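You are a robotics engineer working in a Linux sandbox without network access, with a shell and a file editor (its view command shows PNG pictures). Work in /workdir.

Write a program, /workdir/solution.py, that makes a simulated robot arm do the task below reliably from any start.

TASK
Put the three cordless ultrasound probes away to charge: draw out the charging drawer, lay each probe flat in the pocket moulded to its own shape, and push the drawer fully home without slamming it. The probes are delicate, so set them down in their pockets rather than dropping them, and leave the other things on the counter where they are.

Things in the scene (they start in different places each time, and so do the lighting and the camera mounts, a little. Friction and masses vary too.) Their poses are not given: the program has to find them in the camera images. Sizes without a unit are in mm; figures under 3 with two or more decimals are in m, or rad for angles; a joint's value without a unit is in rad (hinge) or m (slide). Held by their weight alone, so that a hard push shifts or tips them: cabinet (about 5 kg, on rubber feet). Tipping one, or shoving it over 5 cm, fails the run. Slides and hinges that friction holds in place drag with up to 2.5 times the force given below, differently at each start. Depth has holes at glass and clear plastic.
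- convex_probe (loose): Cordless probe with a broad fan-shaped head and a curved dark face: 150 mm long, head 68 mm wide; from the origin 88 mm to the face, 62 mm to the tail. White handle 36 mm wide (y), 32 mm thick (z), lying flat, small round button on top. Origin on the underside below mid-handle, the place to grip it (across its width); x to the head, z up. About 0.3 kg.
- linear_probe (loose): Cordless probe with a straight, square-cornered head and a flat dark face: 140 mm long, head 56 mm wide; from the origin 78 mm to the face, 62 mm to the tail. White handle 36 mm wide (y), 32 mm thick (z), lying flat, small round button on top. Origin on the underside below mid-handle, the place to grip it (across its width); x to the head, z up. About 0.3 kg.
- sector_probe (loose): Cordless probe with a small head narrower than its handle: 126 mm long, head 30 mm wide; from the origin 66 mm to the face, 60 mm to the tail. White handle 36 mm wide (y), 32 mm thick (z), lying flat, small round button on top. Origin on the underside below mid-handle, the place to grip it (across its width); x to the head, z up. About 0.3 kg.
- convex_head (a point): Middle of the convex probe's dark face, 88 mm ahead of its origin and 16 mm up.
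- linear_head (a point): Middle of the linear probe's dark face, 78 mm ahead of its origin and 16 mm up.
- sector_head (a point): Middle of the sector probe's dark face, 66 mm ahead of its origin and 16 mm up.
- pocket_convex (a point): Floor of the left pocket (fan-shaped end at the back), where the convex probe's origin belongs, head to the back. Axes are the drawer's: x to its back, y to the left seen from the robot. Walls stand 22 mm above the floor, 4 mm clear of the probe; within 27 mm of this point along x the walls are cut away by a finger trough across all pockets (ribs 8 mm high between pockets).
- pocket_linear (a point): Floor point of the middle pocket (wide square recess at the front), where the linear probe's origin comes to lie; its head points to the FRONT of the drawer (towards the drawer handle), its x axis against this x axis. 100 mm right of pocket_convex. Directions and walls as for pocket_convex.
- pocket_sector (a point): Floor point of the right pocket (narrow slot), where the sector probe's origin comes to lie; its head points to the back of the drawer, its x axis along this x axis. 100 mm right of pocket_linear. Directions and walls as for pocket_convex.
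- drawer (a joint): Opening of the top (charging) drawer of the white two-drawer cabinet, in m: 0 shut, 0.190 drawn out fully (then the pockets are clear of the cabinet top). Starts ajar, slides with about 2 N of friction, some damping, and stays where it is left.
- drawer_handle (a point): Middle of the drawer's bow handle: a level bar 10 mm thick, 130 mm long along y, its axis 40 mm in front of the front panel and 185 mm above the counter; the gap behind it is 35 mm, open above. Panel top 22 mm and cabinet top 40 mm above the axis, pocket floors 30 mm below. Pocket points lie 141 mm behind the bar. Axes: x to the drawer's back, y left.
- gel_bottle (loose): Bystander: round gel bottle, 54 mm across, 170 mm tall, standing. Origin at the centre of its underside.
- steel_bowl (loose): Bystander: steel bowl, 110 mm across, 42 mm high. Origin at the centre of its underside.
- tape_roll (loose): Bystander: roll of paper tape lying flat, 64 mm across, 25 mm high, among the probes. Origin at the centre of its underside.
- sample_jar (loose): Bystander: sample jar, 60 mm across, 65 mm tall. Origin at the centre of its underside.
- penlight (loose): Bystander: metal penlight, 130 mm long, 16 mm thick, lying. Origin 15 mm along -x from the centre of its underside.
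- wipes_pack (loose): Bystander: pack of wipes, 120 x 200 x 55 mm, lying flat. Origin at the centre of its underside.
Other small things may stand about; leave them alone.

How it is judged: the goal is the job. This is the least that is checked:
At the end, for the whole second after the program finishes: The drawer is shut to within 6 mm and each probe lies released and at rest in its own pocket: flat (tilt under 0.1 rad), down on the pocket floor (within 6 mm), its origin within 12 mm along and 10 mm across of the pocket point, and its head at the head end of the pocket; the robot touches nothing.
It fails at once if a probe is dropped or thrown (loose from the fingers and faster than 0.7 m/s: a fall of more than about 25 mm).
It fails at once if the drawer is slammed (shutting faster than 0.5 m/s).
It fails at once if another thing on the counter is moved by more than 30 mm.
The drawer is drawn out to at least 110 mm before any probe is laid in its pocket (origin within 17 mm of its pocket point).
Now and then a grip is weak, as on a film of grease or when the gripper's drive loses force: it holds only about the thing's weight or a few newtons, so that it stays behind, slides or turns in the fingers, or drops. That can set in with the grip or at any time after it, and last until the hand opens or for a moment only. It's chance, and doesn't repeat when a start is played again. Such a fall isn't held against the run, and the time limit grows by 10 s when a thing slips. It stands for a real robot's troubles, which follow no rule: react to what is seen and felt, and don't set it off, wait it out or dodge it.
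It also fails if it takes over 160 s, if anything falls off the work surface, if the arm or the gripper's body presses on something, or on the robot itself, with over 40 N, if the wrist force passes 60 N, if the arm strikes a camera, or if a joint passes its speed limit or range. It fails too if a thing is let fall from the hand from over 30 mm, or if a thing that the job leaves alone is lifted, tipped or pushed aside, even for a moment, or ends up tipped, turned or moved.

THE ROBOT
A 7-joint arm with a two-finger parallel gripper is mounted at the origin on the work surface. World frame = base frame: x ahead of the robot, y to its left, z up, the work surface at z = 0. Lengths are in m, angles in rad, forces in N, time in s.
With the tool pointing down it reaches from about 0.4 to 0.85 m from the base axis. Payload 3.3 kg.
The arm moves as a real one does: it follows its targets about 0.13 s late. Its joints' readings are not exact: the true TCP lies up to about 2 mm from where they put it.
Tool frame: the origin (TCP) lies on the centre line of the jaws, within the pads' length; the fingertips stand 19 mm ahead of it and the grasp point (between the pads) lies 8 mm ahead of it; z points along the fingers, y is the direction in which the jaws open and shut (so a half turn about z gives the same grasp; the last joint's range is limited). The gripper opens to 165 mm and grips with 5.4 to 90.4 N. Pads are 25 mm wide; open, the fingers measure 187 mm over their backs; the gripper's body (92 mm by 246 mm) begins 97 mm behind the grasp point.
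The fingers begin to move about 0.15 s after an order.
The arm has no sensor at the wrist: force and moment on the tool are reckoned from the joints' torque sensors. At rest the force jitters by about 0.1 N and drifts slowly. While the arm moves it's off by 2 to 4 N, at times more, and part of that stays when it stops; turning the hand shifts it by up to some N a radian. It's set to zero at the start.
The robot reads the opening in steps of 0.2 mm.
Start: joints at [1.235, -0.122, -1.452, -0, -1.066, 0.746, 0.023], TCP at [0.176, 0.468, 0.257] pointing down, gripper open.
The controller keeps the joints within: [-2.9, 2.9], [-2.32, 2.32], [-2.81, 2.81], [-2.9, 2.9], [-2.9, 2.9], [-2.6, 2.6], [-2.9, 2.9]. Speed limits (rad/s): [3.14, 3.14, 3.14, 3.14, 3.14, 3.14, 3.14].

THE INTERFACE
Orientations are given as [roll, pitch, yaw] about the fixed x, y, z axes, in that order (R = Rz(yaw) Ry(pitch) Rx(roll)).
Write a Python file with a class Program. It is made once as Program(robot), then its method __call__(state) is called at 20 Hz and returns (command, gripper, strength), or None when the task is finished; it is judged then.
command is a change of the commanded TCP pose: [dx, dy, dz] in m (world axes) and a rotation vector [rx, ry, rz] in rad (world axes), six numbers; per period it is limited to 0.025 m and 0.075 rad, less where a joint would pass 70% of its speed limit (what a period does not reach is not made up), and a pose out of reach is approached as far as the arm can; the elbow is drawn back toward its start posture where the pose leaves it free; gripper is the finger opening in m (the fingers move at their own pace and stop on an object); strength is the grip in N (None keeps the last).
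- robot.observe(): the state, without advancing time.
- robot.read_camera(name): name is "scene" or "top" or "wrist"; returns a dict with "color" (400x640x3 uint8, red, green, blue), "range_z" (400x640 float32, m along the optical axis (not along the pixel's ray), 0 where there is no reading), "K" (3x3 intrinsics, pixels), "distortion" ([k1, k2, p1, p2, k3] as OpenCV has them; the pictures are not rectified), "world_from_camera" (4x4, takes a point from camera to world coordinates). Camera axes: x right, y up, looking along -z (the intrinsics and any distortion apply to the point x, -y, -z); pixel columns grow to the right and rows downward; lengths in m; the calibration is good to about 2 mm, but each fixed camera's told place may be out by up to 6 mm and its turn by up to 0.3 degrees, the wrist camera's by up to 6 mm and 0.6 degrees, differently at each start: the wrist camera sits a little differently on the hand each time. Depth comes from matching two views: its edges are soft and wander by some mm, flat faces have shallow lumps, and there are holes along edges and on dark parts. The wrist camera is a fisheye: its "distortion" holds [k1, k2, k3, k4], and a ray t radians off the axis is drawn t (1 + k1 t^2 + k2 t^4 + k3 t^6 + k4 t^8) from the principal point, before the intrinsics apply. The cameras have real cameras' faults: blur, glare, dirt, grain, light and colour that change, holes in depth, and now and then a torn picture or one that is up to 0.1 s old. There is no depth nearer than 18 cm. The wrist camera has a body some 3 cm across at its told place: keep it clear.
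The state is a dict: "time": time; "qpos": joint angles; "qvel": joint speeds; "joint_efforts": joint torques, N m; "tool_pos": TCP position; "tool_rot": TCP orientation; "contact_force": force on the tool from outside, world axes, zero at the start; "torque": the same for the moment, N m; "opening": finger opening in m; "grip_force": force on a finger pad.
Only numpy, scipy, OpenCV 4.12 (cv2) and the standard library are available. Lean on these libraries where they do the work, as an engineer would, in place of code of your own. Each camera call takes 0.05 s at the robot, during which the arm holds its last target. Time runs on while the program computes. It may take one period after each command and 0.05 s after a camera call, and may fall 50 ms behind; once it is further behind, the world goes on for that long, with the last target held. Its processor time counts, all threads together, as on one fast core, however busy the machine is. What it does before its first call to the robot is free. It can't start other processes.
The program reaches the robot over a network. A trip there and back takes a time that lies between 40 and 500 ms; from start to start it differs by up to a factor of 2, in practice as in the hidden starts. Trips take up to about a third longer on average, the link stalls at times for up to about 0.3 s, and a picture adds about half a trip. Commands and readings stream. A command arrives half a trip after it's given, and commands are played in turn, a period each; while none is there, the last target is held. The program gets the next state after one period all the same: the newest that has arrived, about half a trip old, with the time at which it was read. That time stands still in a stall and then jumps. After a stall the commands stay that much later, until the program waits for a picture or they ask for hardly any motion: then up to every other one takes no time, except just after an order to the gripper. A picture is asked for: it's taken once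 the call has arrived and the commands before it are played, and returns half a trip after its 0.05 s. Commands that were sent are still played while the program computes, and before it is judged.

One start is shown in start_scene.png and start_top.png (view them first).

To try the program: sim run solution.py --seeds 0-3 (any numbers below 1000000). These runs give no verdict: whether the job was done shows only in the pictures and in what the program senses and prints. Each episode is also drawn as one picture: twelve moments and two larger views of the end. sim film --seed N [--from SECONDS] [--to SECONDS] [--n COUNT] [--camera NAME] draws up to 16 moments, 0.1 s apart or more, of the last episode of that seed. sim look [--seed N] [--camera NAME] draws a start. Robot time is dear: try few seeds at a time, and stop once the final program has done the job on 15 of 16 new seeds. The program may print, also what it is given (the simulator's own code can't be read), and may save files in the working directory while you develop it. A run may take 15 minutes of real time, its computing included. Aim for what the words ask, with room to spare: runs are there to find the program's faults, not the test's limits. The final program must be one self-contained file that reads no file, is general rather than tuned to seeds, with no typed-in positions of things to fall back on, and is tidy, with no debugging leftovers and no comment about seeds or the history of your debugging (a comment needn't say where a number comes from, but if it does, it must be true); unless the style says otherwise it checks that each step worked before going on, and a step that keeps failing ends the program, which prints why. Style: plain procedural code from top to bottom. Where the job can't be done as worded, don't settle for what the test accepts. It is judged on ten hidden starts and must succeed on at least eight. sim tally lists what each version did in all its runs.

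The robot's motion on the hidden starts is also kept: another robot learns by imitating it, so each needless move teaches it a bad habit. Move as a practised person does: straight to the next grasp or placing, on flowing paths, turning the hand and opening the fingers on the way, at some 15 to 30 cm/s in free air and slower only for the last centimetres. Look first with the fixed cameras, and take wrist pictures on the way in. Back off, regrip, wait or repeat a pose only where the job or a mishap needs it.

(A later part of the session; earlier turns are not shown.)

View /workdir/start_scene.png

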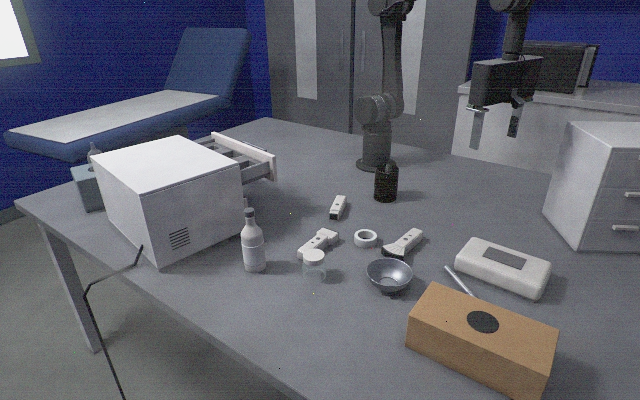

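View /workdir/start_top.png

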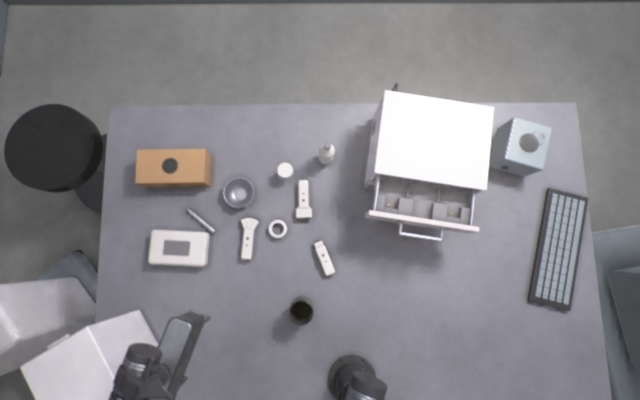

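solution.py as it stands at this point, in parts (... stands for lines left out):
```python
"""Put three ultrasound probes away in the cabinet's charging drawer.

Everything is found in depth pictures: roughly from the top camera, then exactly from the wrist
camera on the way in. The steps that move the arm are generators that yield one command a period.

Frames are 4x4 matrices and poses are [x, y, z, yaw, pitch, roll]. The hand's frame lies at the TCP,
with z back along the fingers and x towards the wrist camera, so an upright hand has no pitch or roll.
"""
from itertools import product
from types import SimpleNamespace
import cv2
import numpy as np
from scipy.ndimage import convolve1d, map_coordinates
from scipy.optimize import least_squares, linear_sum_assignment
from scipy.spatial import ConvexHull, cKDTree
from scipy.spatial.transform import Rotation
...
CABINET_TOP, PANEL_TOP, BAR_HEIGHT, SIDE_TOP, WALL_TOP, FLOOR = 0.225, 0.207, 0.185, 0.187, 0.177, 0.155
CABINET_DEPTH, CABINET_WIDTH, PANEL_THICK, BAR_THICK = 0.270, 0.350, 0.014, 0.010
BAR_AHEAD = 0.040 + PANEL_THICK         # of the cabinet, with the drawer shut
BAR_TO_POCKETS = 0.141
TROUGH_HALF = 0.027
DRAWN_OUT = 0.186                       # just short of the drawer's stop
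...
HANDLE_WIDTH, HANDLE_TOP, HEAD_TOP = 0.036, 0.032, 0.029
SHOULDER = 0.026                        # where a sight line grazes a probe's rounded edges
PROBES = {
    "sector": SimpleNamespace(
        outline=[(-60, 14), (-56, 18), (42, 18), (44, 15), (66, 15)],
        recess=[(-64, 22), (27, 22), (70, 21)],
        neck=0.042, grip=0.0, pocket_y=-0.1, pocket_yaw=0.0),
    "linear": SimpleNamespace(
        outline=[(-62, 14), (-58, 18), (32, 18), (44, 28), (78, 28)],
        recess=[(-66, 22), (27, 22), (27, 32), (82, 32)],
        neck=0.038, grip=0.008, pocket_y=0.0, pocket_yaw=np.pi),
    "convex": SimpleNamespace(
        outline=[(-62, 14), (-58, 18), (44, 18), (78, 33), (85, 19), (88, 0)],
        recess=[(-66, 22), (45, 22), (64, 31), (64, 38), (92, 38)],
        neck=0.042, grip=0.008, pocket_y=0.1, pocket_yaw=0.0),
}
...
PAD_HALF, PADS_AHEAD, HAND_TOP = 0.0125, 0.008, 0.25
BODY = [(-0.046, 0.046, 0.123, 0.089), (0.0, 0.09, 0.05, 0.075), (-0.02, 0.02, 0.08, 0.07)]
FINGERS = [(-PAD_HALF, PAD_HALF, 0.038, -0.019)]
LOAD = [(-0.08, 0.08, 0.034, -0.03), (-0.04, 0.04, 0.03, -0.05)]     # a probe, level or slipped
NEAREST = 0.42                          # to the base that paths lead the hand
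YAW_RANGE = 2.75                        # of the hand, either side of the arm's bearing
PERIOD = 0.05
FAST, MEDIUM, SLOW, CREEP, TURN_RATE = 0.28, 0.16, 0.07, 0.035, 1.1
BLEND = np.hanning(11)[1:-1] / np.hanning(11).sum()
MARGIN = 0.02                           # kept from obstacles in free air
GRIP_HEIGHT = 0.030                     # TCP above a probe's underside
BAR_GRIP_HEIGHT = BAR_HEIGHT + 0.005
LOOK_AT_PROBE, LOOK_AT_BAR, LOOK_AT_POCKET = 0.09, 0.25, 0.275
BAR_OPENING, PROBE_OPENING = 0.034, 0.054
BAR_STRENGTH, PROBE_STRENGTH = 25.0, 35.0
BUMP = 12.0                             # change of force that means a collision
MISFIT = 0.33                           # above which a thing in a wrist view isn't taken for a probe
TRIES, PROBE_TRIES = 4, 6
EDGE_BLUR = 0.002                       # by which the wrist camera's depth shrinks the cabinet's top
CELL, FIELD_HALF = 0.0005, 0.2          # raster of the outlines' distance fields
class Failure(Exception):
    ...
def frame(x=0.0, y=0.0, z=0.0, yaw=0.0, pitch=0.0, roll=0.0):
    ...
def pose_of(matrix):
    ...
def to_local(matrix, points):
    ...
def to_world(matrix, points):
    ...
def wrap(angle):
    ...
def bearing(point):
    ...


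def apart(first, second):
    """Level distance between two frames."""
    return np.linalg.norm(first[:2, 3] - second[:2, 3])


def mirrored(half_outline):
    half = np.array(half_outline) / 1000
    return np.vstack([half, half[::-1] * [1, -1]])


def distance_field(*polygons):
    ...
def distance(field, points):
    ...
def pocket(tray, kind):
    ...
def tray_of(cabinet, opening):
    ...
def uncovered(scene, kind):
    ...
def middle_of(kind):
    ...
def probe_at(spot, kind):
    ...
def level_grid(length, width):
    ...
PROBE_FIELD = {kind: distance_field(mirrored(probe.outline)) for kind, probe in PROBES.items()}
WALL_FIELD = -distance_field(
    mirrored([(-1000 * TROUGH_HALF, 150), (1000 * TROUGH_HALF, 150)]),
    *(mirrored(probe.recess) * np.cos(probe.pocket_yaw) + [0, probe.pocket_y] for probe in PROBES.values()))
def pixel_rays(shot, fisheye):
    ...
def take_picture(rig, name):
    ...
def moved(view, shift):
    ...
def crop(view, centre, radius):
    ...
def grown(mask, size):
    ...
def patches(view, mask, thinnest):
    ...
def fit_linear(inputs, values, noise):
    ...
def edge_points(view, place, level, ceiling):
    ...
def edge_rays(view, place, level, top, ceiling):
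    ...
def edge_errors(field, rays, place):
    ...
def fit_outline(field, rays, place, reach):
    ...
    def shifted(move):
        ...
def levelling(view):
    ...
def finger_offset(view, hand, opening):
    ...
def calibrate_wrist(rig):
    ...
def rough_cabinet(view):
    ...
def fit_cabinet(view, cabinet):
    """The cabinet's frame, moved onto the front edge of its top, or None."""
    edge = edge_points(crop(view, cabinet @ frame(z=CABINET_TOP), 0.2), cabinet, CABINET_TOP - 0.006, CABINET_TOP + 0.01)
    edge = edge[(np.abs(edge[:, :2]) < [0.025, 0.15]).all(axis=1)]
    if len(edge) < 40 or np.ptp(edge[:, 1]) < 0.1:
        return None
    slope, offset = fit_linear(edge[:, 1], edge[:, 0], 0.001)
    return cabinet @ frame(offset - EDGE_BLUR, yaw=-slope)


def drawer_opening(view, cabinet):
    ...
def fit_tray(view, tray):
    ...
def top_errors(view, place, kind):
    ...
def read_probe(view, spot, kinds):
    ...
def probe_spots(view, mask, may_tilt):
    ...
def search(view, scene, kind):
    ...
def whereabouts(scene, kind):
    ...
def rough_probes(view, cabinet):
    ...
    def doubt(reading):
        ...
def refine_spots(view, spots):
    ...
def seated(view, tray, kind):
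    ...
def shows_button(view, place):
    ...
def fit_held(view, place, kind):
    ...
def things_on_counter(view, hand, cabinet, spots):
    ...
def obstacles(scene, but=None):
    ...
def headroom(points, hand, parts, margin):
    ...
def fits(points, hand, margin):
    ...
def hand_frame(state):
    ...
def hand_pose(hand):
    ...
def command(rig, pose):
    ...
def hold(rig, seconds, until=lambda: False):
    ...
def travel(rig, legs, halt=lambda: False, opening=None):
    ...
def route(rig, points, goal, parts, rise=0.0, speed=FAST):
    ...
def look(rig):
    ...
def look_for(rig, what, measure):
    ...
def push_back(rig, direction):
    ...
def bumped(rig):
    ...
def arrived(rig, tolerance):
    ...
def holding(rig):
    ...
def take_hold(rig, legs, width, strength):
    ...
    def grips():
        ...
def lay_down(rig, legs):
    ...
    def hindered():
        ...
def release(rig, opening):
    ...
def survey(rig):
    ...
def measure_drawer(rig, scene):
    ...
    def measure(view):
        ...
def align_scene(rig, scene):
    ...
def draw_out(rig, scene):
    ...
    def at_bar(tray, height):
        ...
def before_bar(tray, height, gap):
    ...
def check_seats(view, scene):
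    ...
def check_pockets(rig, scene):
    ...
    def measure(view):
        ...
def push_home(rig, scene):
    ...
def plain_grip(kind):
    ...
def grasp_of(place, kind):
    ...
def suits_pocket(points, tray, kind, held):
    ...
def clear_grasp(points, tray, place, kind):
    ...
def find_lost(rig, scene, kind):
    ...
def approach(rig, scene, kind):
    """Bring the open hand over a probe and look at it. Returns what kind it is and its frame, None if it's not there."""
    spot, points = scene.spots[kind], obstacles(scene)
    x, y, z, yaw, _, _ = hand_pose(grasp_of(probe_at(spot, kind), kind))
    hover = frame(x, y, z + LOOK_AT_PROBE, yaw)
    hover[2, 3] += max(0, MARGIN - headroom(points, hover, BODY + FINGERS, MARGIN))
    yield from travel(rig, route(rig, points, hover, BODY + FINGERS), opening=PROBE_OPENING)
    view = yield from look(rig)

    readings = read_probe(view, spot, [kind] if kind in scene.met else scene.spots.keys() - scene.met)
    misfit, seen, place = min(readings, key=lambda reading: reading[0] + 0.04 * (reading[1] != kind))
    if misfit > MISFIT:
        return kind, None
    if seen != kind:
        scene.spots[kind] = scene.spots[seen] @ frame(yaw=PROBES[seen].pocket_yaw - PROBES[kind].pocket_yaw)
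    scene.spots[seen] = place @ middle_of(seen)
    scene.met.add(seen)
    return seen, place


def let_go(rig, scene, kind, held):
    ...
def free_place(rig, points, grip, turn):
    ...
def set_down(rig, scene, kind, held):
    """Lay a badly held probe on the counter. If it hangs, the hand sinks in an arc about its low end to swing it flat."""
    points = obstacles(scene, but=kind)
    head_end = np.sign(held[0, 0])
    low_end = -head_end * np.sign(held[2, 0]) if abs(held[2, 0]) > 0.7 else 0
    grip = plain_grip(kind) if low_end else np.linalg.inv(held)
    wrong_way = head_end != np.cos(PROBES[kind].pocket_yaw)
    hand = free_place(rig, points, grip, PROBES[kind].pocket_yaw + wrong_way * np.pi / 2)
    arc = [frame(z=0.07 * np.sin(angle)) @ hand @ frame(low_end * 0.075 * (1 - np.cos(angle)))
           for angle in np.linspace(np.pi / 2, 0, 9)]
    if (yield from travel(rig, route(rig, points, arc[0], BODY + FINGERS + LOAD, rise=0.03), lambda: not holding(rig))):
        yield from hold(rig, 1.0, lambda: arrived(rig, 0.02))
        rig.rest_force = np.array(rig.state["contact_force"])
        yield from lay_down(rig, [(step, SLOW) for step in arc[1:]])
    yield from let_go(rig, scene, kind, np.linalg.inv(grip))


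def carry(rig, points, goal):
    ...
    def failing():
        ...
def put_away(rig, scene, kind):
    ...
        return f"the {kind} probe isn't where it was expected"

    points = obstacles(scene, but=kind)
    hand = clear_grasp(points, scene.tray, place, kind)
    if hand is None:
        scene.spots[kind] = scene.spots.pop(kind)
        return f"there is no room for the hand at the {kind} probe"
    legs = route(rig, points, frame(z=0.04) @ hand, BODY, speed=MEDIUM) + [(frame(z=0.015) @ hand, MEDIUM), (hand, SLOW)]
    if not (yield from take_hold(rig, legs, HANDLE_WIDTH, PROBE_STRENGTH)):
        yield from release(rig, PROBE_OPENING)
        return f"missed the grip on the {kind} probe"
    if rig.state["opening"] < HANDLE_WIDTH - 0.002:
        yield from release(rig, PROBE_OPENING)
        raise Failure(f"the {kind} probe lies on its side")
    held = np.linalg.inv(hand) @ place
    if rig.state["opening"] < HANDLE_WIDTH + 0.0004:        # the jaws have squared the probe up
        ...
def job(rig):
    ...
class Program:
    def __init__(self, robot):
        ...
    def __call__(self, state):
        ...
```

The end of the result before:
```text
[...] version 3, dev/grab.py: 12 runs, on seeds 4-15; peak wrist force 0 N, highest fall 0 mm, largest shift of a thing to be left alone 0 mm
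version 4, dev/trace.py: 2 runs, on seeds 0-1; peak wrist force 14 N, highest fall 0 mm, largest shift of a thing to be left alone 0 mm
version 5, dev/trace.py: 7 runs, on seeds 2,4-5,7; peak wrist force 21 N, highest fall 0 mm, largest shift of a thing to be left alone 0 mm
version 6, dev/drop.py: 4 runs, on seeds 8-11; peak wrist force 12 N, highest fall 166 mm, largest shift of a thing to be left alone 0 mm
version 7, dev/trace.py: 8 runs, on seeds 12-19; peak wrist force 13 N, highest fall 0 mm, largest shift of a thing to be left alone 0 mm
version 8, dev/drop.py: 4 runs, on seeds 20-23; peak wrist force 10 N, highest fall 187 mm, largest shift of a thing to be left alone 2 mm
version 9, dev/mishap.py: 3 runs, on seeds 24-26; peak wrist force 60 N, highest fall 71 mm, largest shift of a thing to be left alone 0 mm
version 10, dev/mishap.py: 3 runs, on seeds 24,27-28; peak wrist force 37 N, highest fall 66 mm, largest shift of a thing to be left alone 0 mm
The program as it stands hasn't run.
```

```bash
cd /workdir && python3 - <<'E'
import ast,re,collections
s=open('solution.py').read()
t=ast.parse(s)
names=[]
for n in t.body:
    if isinstance(n,(ast.FunctionDef,ast.ClassDef)): names.append(n.name)
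    elif isinstance(n,ast.Assign):
        for x in ast.walk(n.targets[0]):
            if isinstance(x,ast.Name): names.append(x.id)
    elif isinstance(n,(ast.Import,ast.ImportFrom)):
        for a in n.names: names.append(a.asname or a.name)
used=collections.Counter(x.id for x in ast.walk(t) if isinstance(x,ast.Name) and isinstance(x.ctx,ast.Load))
print([n for n in names if not used[n]])
for i,l in enumerate(s.splitlines(),1):
    if len(l)>120: print(i,len(l))
E
grep -n "apart" dev/*.py; cat dev/ed.py
```

```text
['apart', 'Program']
328 121
880 121
921 122
979 121
dev/v2.py:102:def apart(first, second):
dev/v2.py:799:            if all(apart(spot, other) > 0.035 for other in others):
def edit(*pairs,f='/workdir/solution.py'):
    s=open(f).read()
    for a,b in pairs:
        if isinstance(a,tuple):
            i=s.index(a[0]);j=s.index(a[1],i+1);s=s[:i]+b+s[j:]
        else:
            assert s.count(a)==1,(s.count(a),a);s=s.replace(a,b)
    open(f,'w').write(s)
```

```bash
cd /workdir && python3 - <<'E'
import sys; sys.path.insert(0,'dev')
from ed import edit
edit(
(('def apart(','def mirrored('),''),
('''    edge = edge_points(crop(view, cabinet @ frame(z=CABINET_TOP), 0.2), cabinet, CABINET_TOP - 0.006, CABINET_TOP + 0.01)
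''','''    view = crop(view, cabinet @ frame(z=CABINET_TOP), 0.2)
    edge = edge_points(view, cabinet, CABINET_TOP - 0.006, CABINET_TOP + 0.01)
'''),
("Bring the open hand over a probe and look at it. Returns what kind it is and its frame, None if it's not there.","Bring the open hand over a probe and look at it. Returns its kind and its frame, None if it isn't there."),
("Lay a badly held probe on the counter. If it hangs, the hand sinks in an arc about its low end to swing it flat.","Lay a badly held probe on the counter. If it hangs, the hand arcs about its low end to swing it flat."),
('''    legs = route(rig, points, frame(z=0.04) @ hand, BODY, speed=MEDIUM) + [(frame(z=0.015) @ hand, MEDIUM), (hand, SLOW)]
''','''    legs = route(rig, points, frame(z=0.04) @ hand, BODY, speed=MEDIUM)
    legs += [(frame(z=0.015) @ hand, MEDIUM), (hand, SLOW)]
'''),
('''Everything is found in depth pictures: roughly from the top camera, then exactly from the wrist
camera on the way in.''','''Every pose is found in depth pictures: roughly from the top camera, then exactly from the wrist
camera on the way in.'''),
)
E
awk 'length>120' solution.py; python3 -m py_compile solution.py && sim run solution.py --seeds 100-103
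```

```text
seed 100: ran (58.25 s, 0.59 s of it while the program computed)
  peaks (forces smoothed over 0.04 s; joint_speed as a share of its limit): {'wrist_N': 9.79, 'joint_speed': 0.23}
  printed:
    drawer drawn out to 184 mm
    sector probe laid in its pocket
    the grip on the linear probe gave way
    linear probe laid in its pocket
    convex probe laid in its pocket
    drawer shut, gap seen 0.6 mm
seed 101: ran (50.15 s, 0.61 s of it while the program computed)
  peaks (forces smoothed over 0.04 s; joint_speed as a share of its limit): {'wrist_N': 9.73, 'joint_speed': 0.43}
  printed:
    drawer drawn out to 184 mm
    sector probe laid in its pocket
    linear probe laid in its pocket
    convex probe laid in its pocket
    drawer shut, gap seen 0.7 mm
seed 102: ran (52.63 s, 0.55 s of it while the program computed)
  peaks (forces smoothed over 0.04 s; joint_speed as a share of its limit): {'wrist_N': 10.72, 'joint_speed': 0.28}
  printed:
    drawer drawn out to 184 mm
    sector probe laid in its pocket
    linear probe laid in its pocket
    convex probe laid in its pocket
    drawer shut, gap seen 0.7 mm
seed 103: ran (49.92 s, 0.62 s of it while the program computed)
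  peaks (forces smoothed over 0.04 s; joint_speed as a share of its limit): {'wrist_N': 10.22, 'joint_speed': 0.47}
  printed:
    drawer drawn out to 184 mm
    sector probe laid in its pocket
    linear probe laid in its pocket
    convex probe laid in its pocket
    drawer shut, gap seen 0.6 mm
seed 100 drawn, picture: /workdir/pics/film_52_100.png
seed 101 drawn, picture: /workdir/pics/film_52_101.png
seed 102 drawn, picture: /workdir/pics/film_52_102.png
seed 103 drawn, picture: /workdir/pics/film_52_103.png
4 run
```

View /workdir/pics/film_52_100.png

View /workdir/pics/film_52_101.png

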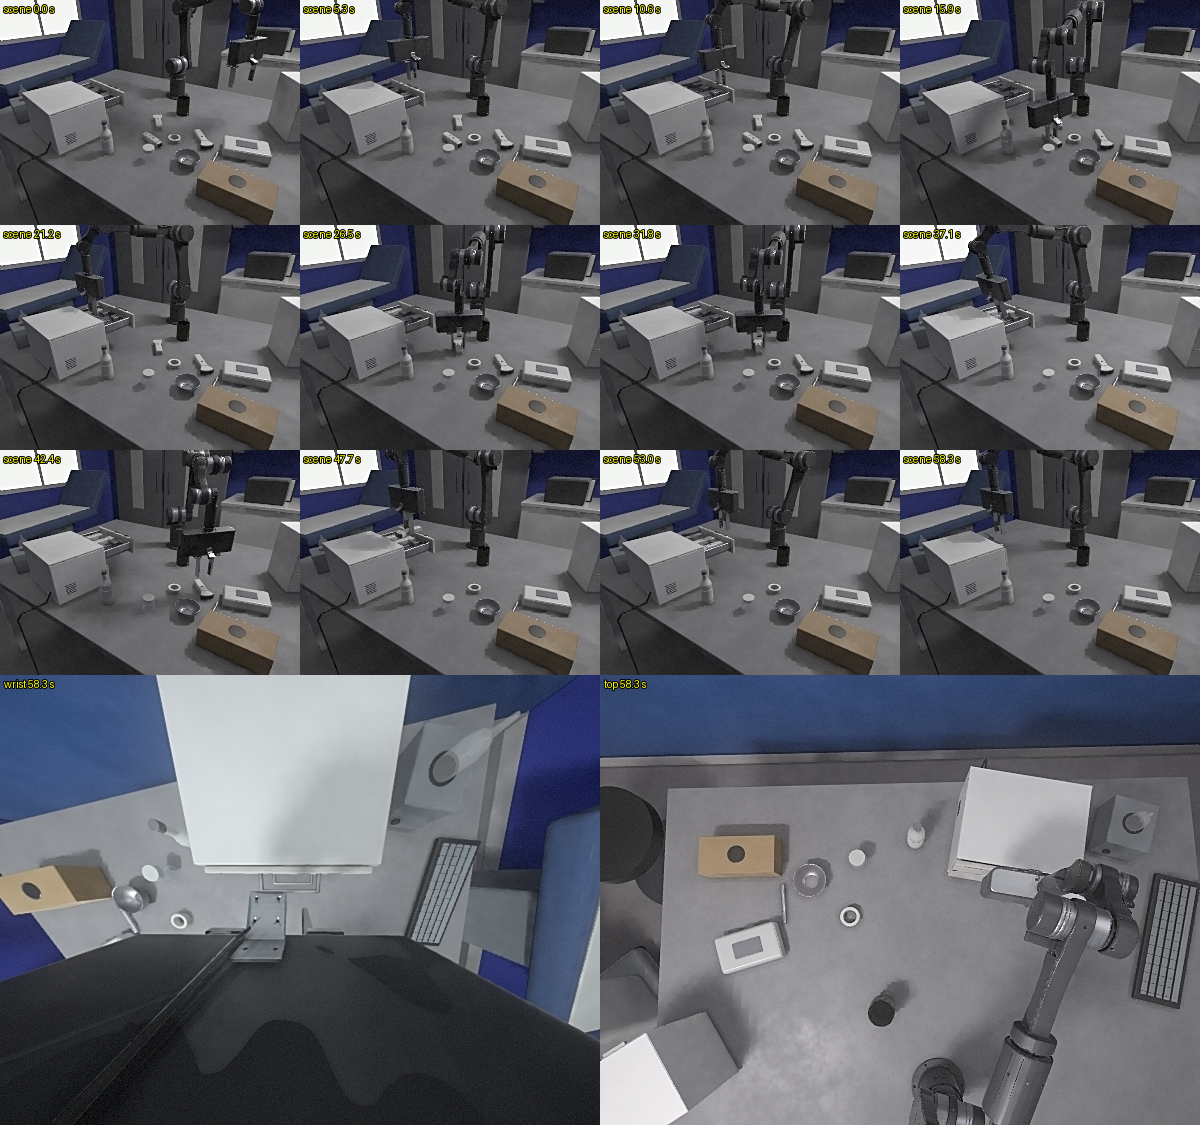

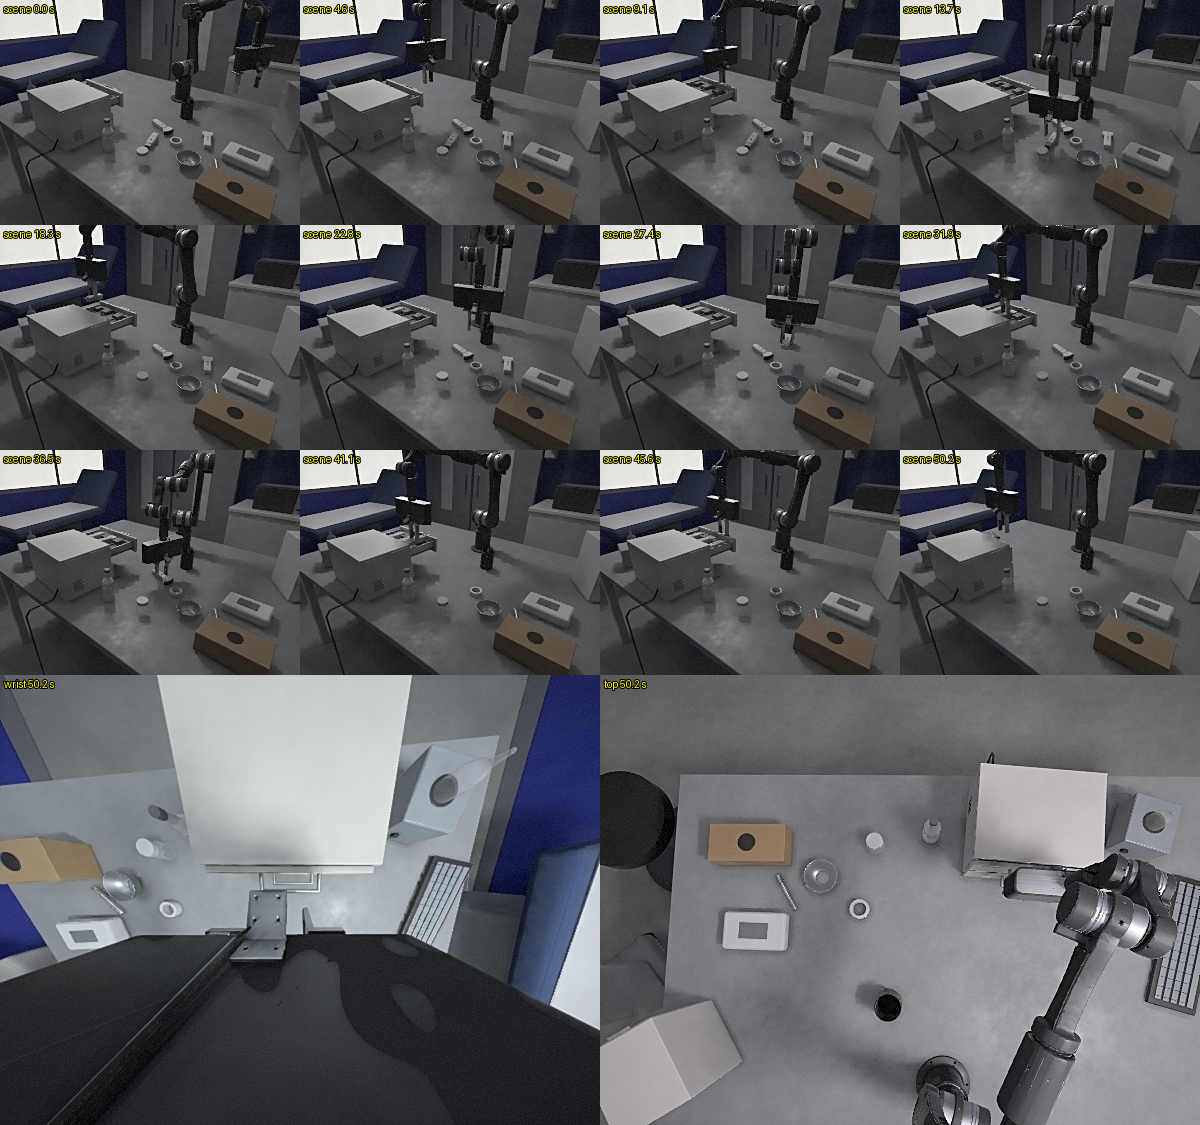

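```bash
cd /workdir && sim run solution.py --seeds 104-109
```

```bash
cd /workdir && sim film --seed 100 --from 25.5 --to 31 --n 12 --camera wrist; sim film --seed 100 --from 51.5 --to 53 --n 2 --camera wrist
```

```text
seed 104: ran (53.62 s, 0.59 s of it while the program computed)
  peaks (forces smoothed over 0.04 s; joint_speed as a share of its limit): {'wrist_N': 9.15, 'joint_speed': 0.55}
  printed:
    drawer drawn out to 184 mm
    sector probe laid in its pocket
    linear probe laid in its pocket
    convex probe laid in its pocket
    drawer shut, gap seen 0.5 mm
seed 105: ran (49.49 s, 0.56 s of it while the program computed)
  peaks (forces smoothed over 0.04 s; joint_speed as a share of its limit): {'wrist_N': 11.71, 'joint_speed': 0.39}
  printed:
    drawer drawn out to 184 mm
    sector probe laid in its pocket
    linear probe laid in its pocket
    convex probe laid in its pocket
    drawer shut, gap seen 0.6 mm
seed 106: ran (49.12 s, 0.53 s of it while the program computed)
  peaks (forces smoothed over 0.04 s; joint_speed as a share of its limit): {'wrist_N': 11.04, 'joint_speed': 0.31}
  printed:
    drawer drawn out to 184 mm
    sector probe laid in its pocket
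    linear probe laid in its pocket
    convex probe laid in its pocket
    drawer shut, gap seen 0.6 mm
seed 107: ran (48.88 s, 0.58 s of it while the program computed)
  peaks (forces smoothed over 0.04 s; joint_speed as a share of its limit): {'wrist_N': 10.95, 'joint_speed': 0.43}
  printed:
    drawer drawn out to 184 mm
    sector probe laid in its pocket
    linear probe laid in its pocket
    convex probe laid in its pocket
    drawer shut, gap seen 0.9 mm
seed 108: ran (49.41 s, 0.62 s of it while the program computed)
  peaks (forces smoothed over 0.04 s; joint_speed as a share of its limit): {'wrist_N': 9.59, 'joint_speed': 0.44}
  printed:
    drawer drawn out to 183 mm
    sector probe laid in its pocket
    linear probe laid in its pocket
    convex probe laid in its pocket
    drawer shut, gap seen 0.3 mm
seed 109: ran (51.7 s, 0.59 s of it while the program computed)
  peaks (forces smoothed over 0.04 s; joint_speed as a share of its limit): {'wrist_N': 9.68, 'joint_speed': 0.31}
  printed:
    drawer drawn out to 183 mm
    sector probe laid in its pocket
    linear probe laid in its pocket
    convex probe laid in its pocket
    drawer shut, gap seen 0.7 mm
seed 104 drawn, picture: /workdir/pics/film_58_104.png
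seed 105 drawn, picture: /workdir/pics/film_58_105.png
seed 106 drawn, picture: /workdir/pics/film_58_106.png
seed 107 drawn, picture: /workdir/pics/film_58_107.png
seed 108 drawn, picture: /workdir/pics/film_58_108.png
seed 109 drawn, picture: /workdir/pics/film_58_109.png
6 run
```

```text
picture: /workdir/pics/part_2_100.png
picture: /workdir/pics/part_3_100.png
```

View /workdir/pics/part_2_100.png

View /workdir/pics/part_3_100.png

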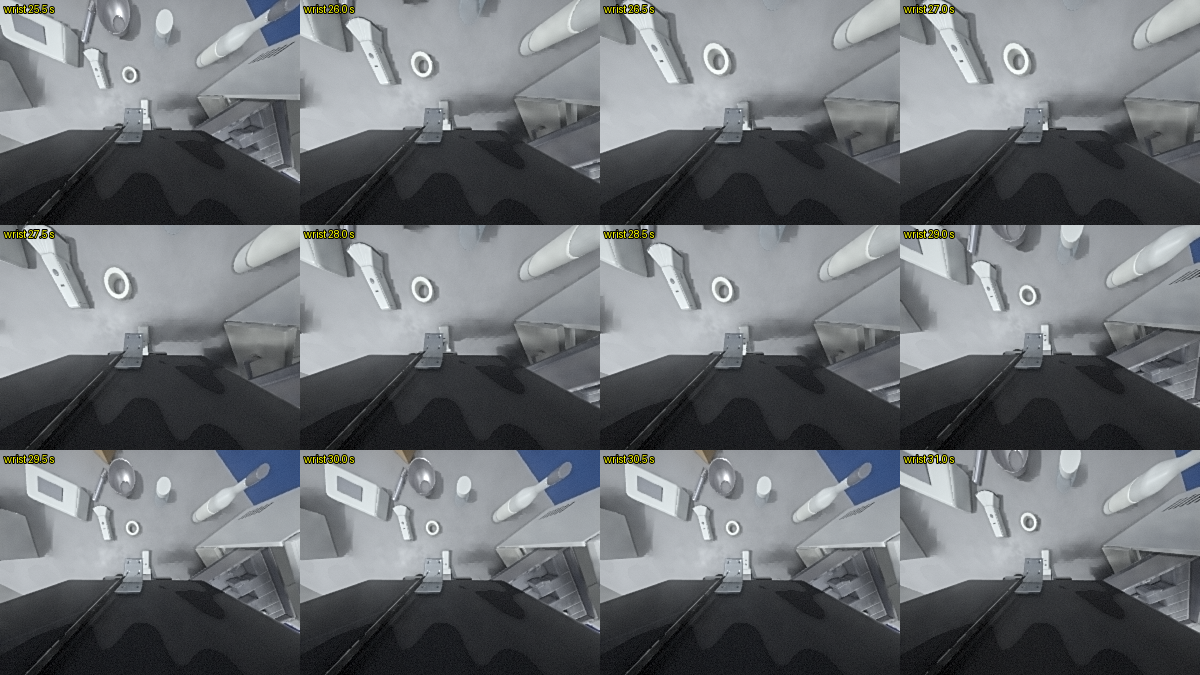

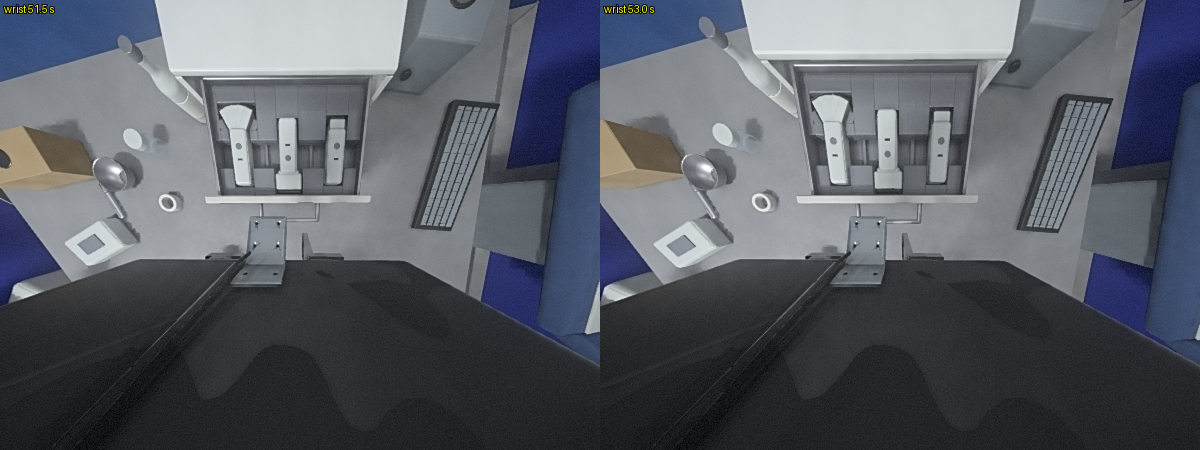

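```bash
cd /workdir && sim run solution.py --seeds 110-115; sim tally | tail -3
```

```text
seed 110: ran (50.95 s, 0.62 s of it while the program computed)
  peaks (forces smoothed over 0.04 s; joint_speed as a share of its limit): {'wrist_N': 10.42, 'joint_speed': 0.52}
  printed:
    drawer drawn out to 184 mm
    sector probe laid in its pocket
    linear probe laid in its pocket
    convex probe laid in its pocket
    drawer shut, gap seen 0.4 mm
seed 111: ran (49.1 s, 0.62 s of it while the program computed)
  peaks (forces smoothed over 0.04 s; joint_speed as a share of its limit): {'wrist_N': 9.48, 'joint_speed': 0.42}
  printed:
    drawer drawn out to 185 mm
    sector probe laid in its pocket
    linear probe laid in its pocket
    convex probe laid in its pocket
    drawer shut, gap seen 0.6 mm
seed 112: ran (59.29 s, 0.62 s of it while the program computed)
  peaks (forces smoothed over 0.04 s; joint_speed as a share of its limit): {'wrist_N': 13.0, 'joint_speed': 0.39}
  printed:
    drawer drawn out to 184 mm
    sector probe laid in its pocket
    the grip on the linear probe gave way
    linear probe laid in its pocket
    convex probe laid in its pocket
    drawer shut, gap seen 0.8 mm
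seed 113: ran (53.58 s, 0.57 s of it while the program computed)
  peaks (forces smoothed over 0.04 s; joint_speed as a share of its limit): {'wrist_N': 10.98, 'joint_speed': 0.29}
  printed:
    drawer drawn out to 184 mm
    sector probe laid in its pocket
    linear probe laid in its pocket
    convex probe laid in its pocket
    drawer shut, gap seen 0.8 mm
seed 114: ran (51.67 s, 0.52 s of it while the program computed)
  peaks (forces smoothed over 0.04 s; joint_speed as a share of its limit): {'wrist_N': 10.25, 'joint_speed': 0.34}
  printed:
    drawer drawn out to 184 mm
    sector probe laid in its pocket
    linear probe laid in its pocket
    convex probe laid in its pocket
    drawer shut, gap seen 0.5 mm
seed 115: ran (53.38 s, 0.61 s of it while the program computed)
  peaks (forces smoothed over 0.04 s; joint_speed as a share of its limit): {'wrist_N': 11.85, 'joint_speed': 0.45}
  printed:
    drawer drawn out to 184 mm
    sector probe laid in its pocket
    linear probe laid in its pocket
    convex probe laid in its pocket
    drawer shut, gap seen 0.8 mm
seed 110 drawn, picture: /workdir/pics/film_64_110.png
seed 111 drawn, picture: /workdir/pics/film_64_111.png
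seed 112 drawn, picture: /workdir/pics/film_64_112.png
seed 113 drawn, picture: /workdir/pics/film_64_113.png
seed 114 drawn, picture: /workdir/pics/film_64_114.png
seed 115 drawn, picture: /workdir/pics/film_64_115.png
6 run
version 9, dev/mishap.py: 3 runs, on seeds 24-26; peak wrist force 60 N, highest fall 71 mm, largest shift of a thing to be left alone 0 mm
version 10, dev/mishap.py: 3 runs, on seeds 24,27-28; peak wrist force 37 N, highest fall 66 mm, largest shift of a thing to be left alone 0 mm
version 11, solution.py as it stands: 16 runs, on seeds 100-115; peak wrist force 13 N, highest fall 0 mm, largest shift of a thing to be left alone 0 mm
```

```bash
cd /workdir && cat > dev/sheet.py <<'E'
import subprocess,glob,cv2,numpy as np
T={100:58.25,101:50.15,102:52.63,103:49.92,104:53.62,105:49.49,106:49.12,107:48.88,108:49.41,109:51.7,110:50.95,111:49.1,112:59.29,113:53.58,114:51.67,115:53.38}
a=[];b=[]
for s,t in T.items():
    o=subprocess.run(f"sim film --seed {s} --from {t-5.6:.1f} --to {t-5.3:.1f} --n 2 --camera wrist",shell=True,capture_output=True,text=True).stdout
    im=cv2.imread(o.split()[-1])
    c=cv2.resize(im[20:240,170:410],(384,352),interpolation=cv2.INTER_CUBIC)
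    cv2.putText(c,str(s),(5,20),0,0.7,(0,255,255),2);a.append(c)
    im=cv2.imread(sorted(glob.glob(f'pics/film_*_{s}.png'))[-1])
    c=cv2.resize(im[675:945,60:500],(396,243));cv2.putText(c,str(s),(5,20),0,0.7,(0,255,255),2);b.append(c)
for n,l in(('pockets',a),('ends',b)):
    cv2.imwrite(f'pics/{n}.png',np.vstack([np.hstack(l[i:i+4]) for i in range(0,16,4)]))
E
python3 dev/sheet.py
```

View /workdir/pics/pockets.png

View /workdir/pics/ends.png

```bash
cd /workdir && sim film --seed 112 --from 25 --to 36 --n 16 --camera scene
```

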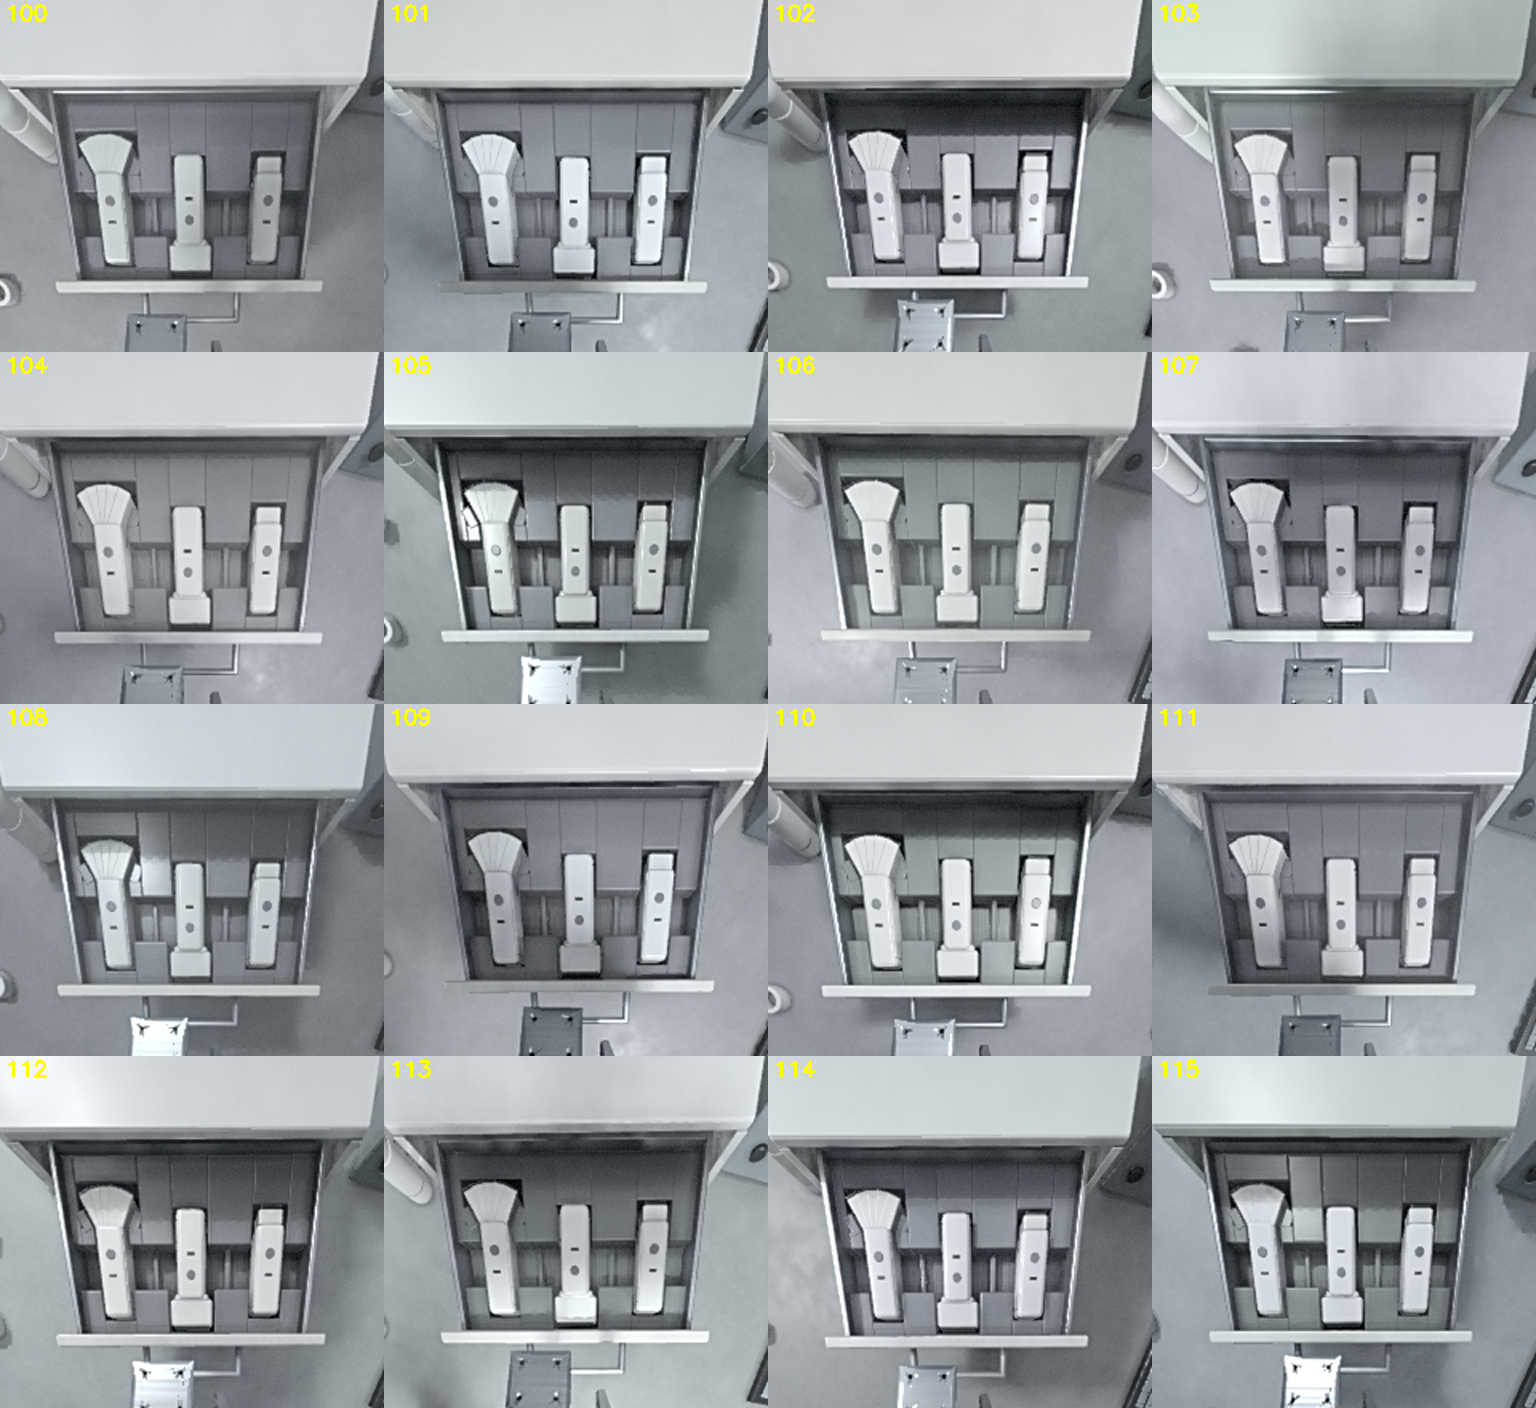

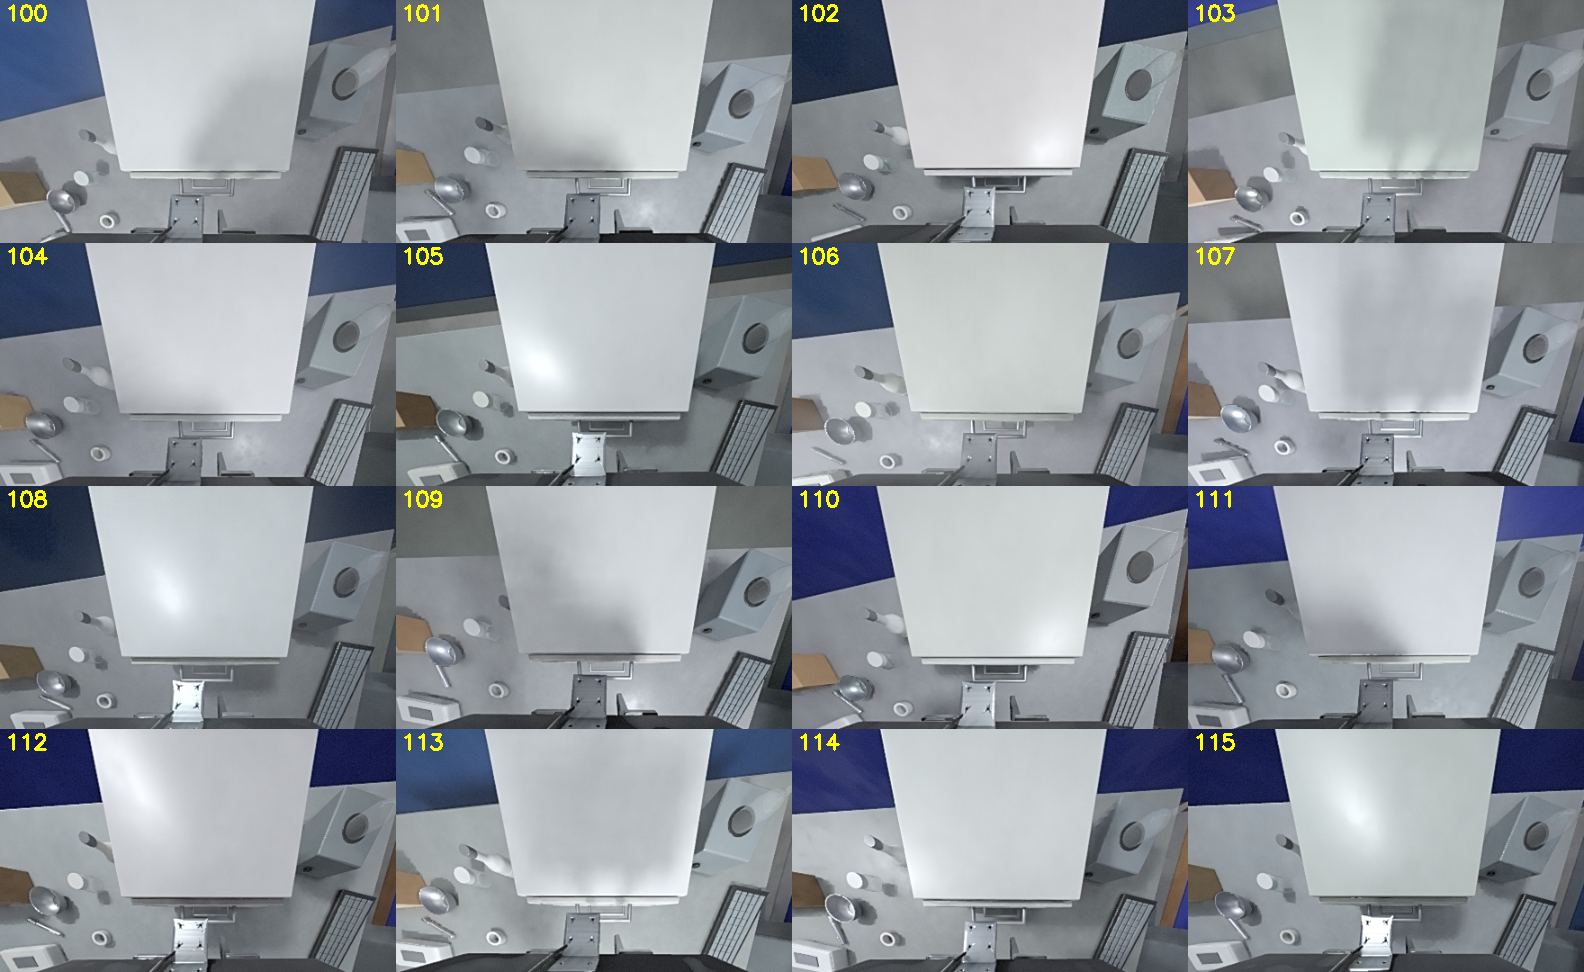

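```text
picture: /workdir/pics/part_20_112.png
```

View /workdir/pics/part_20_112.png

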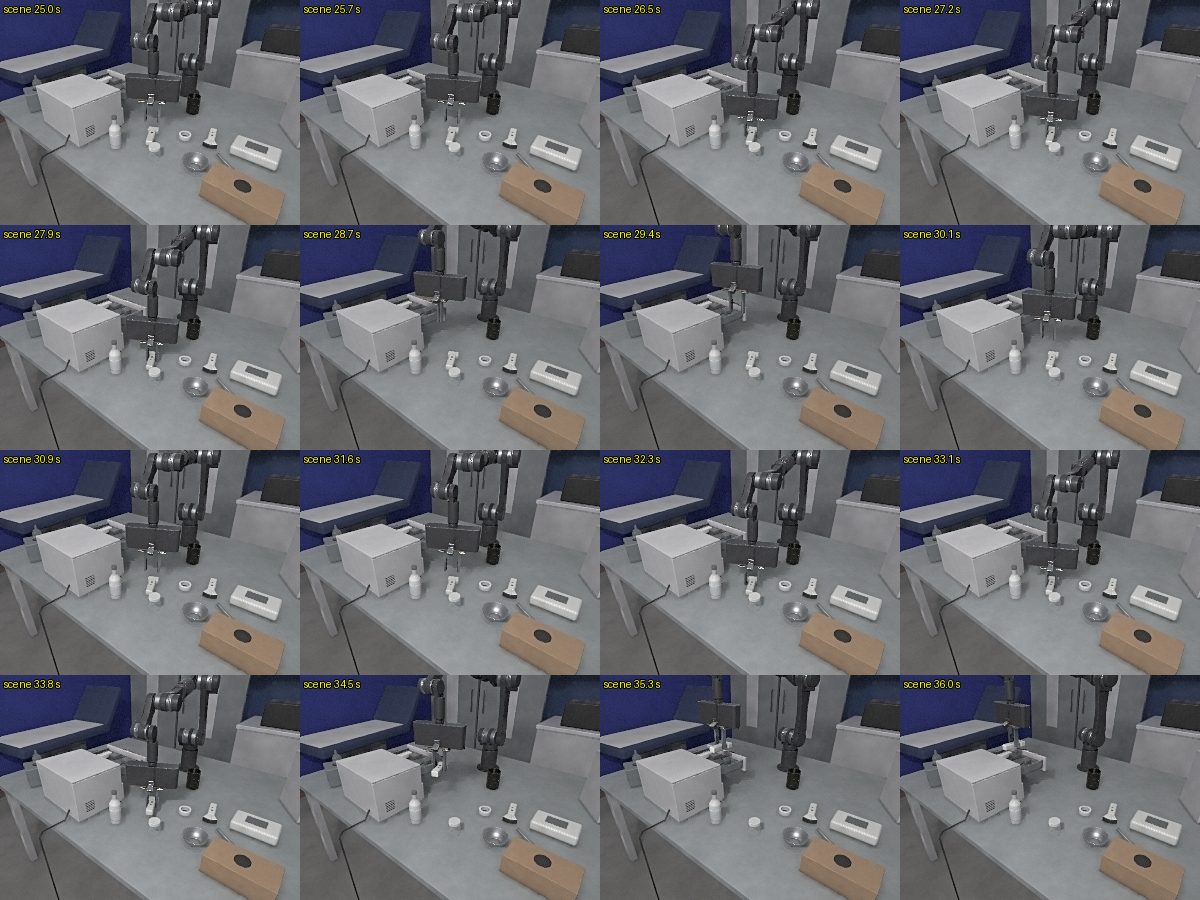

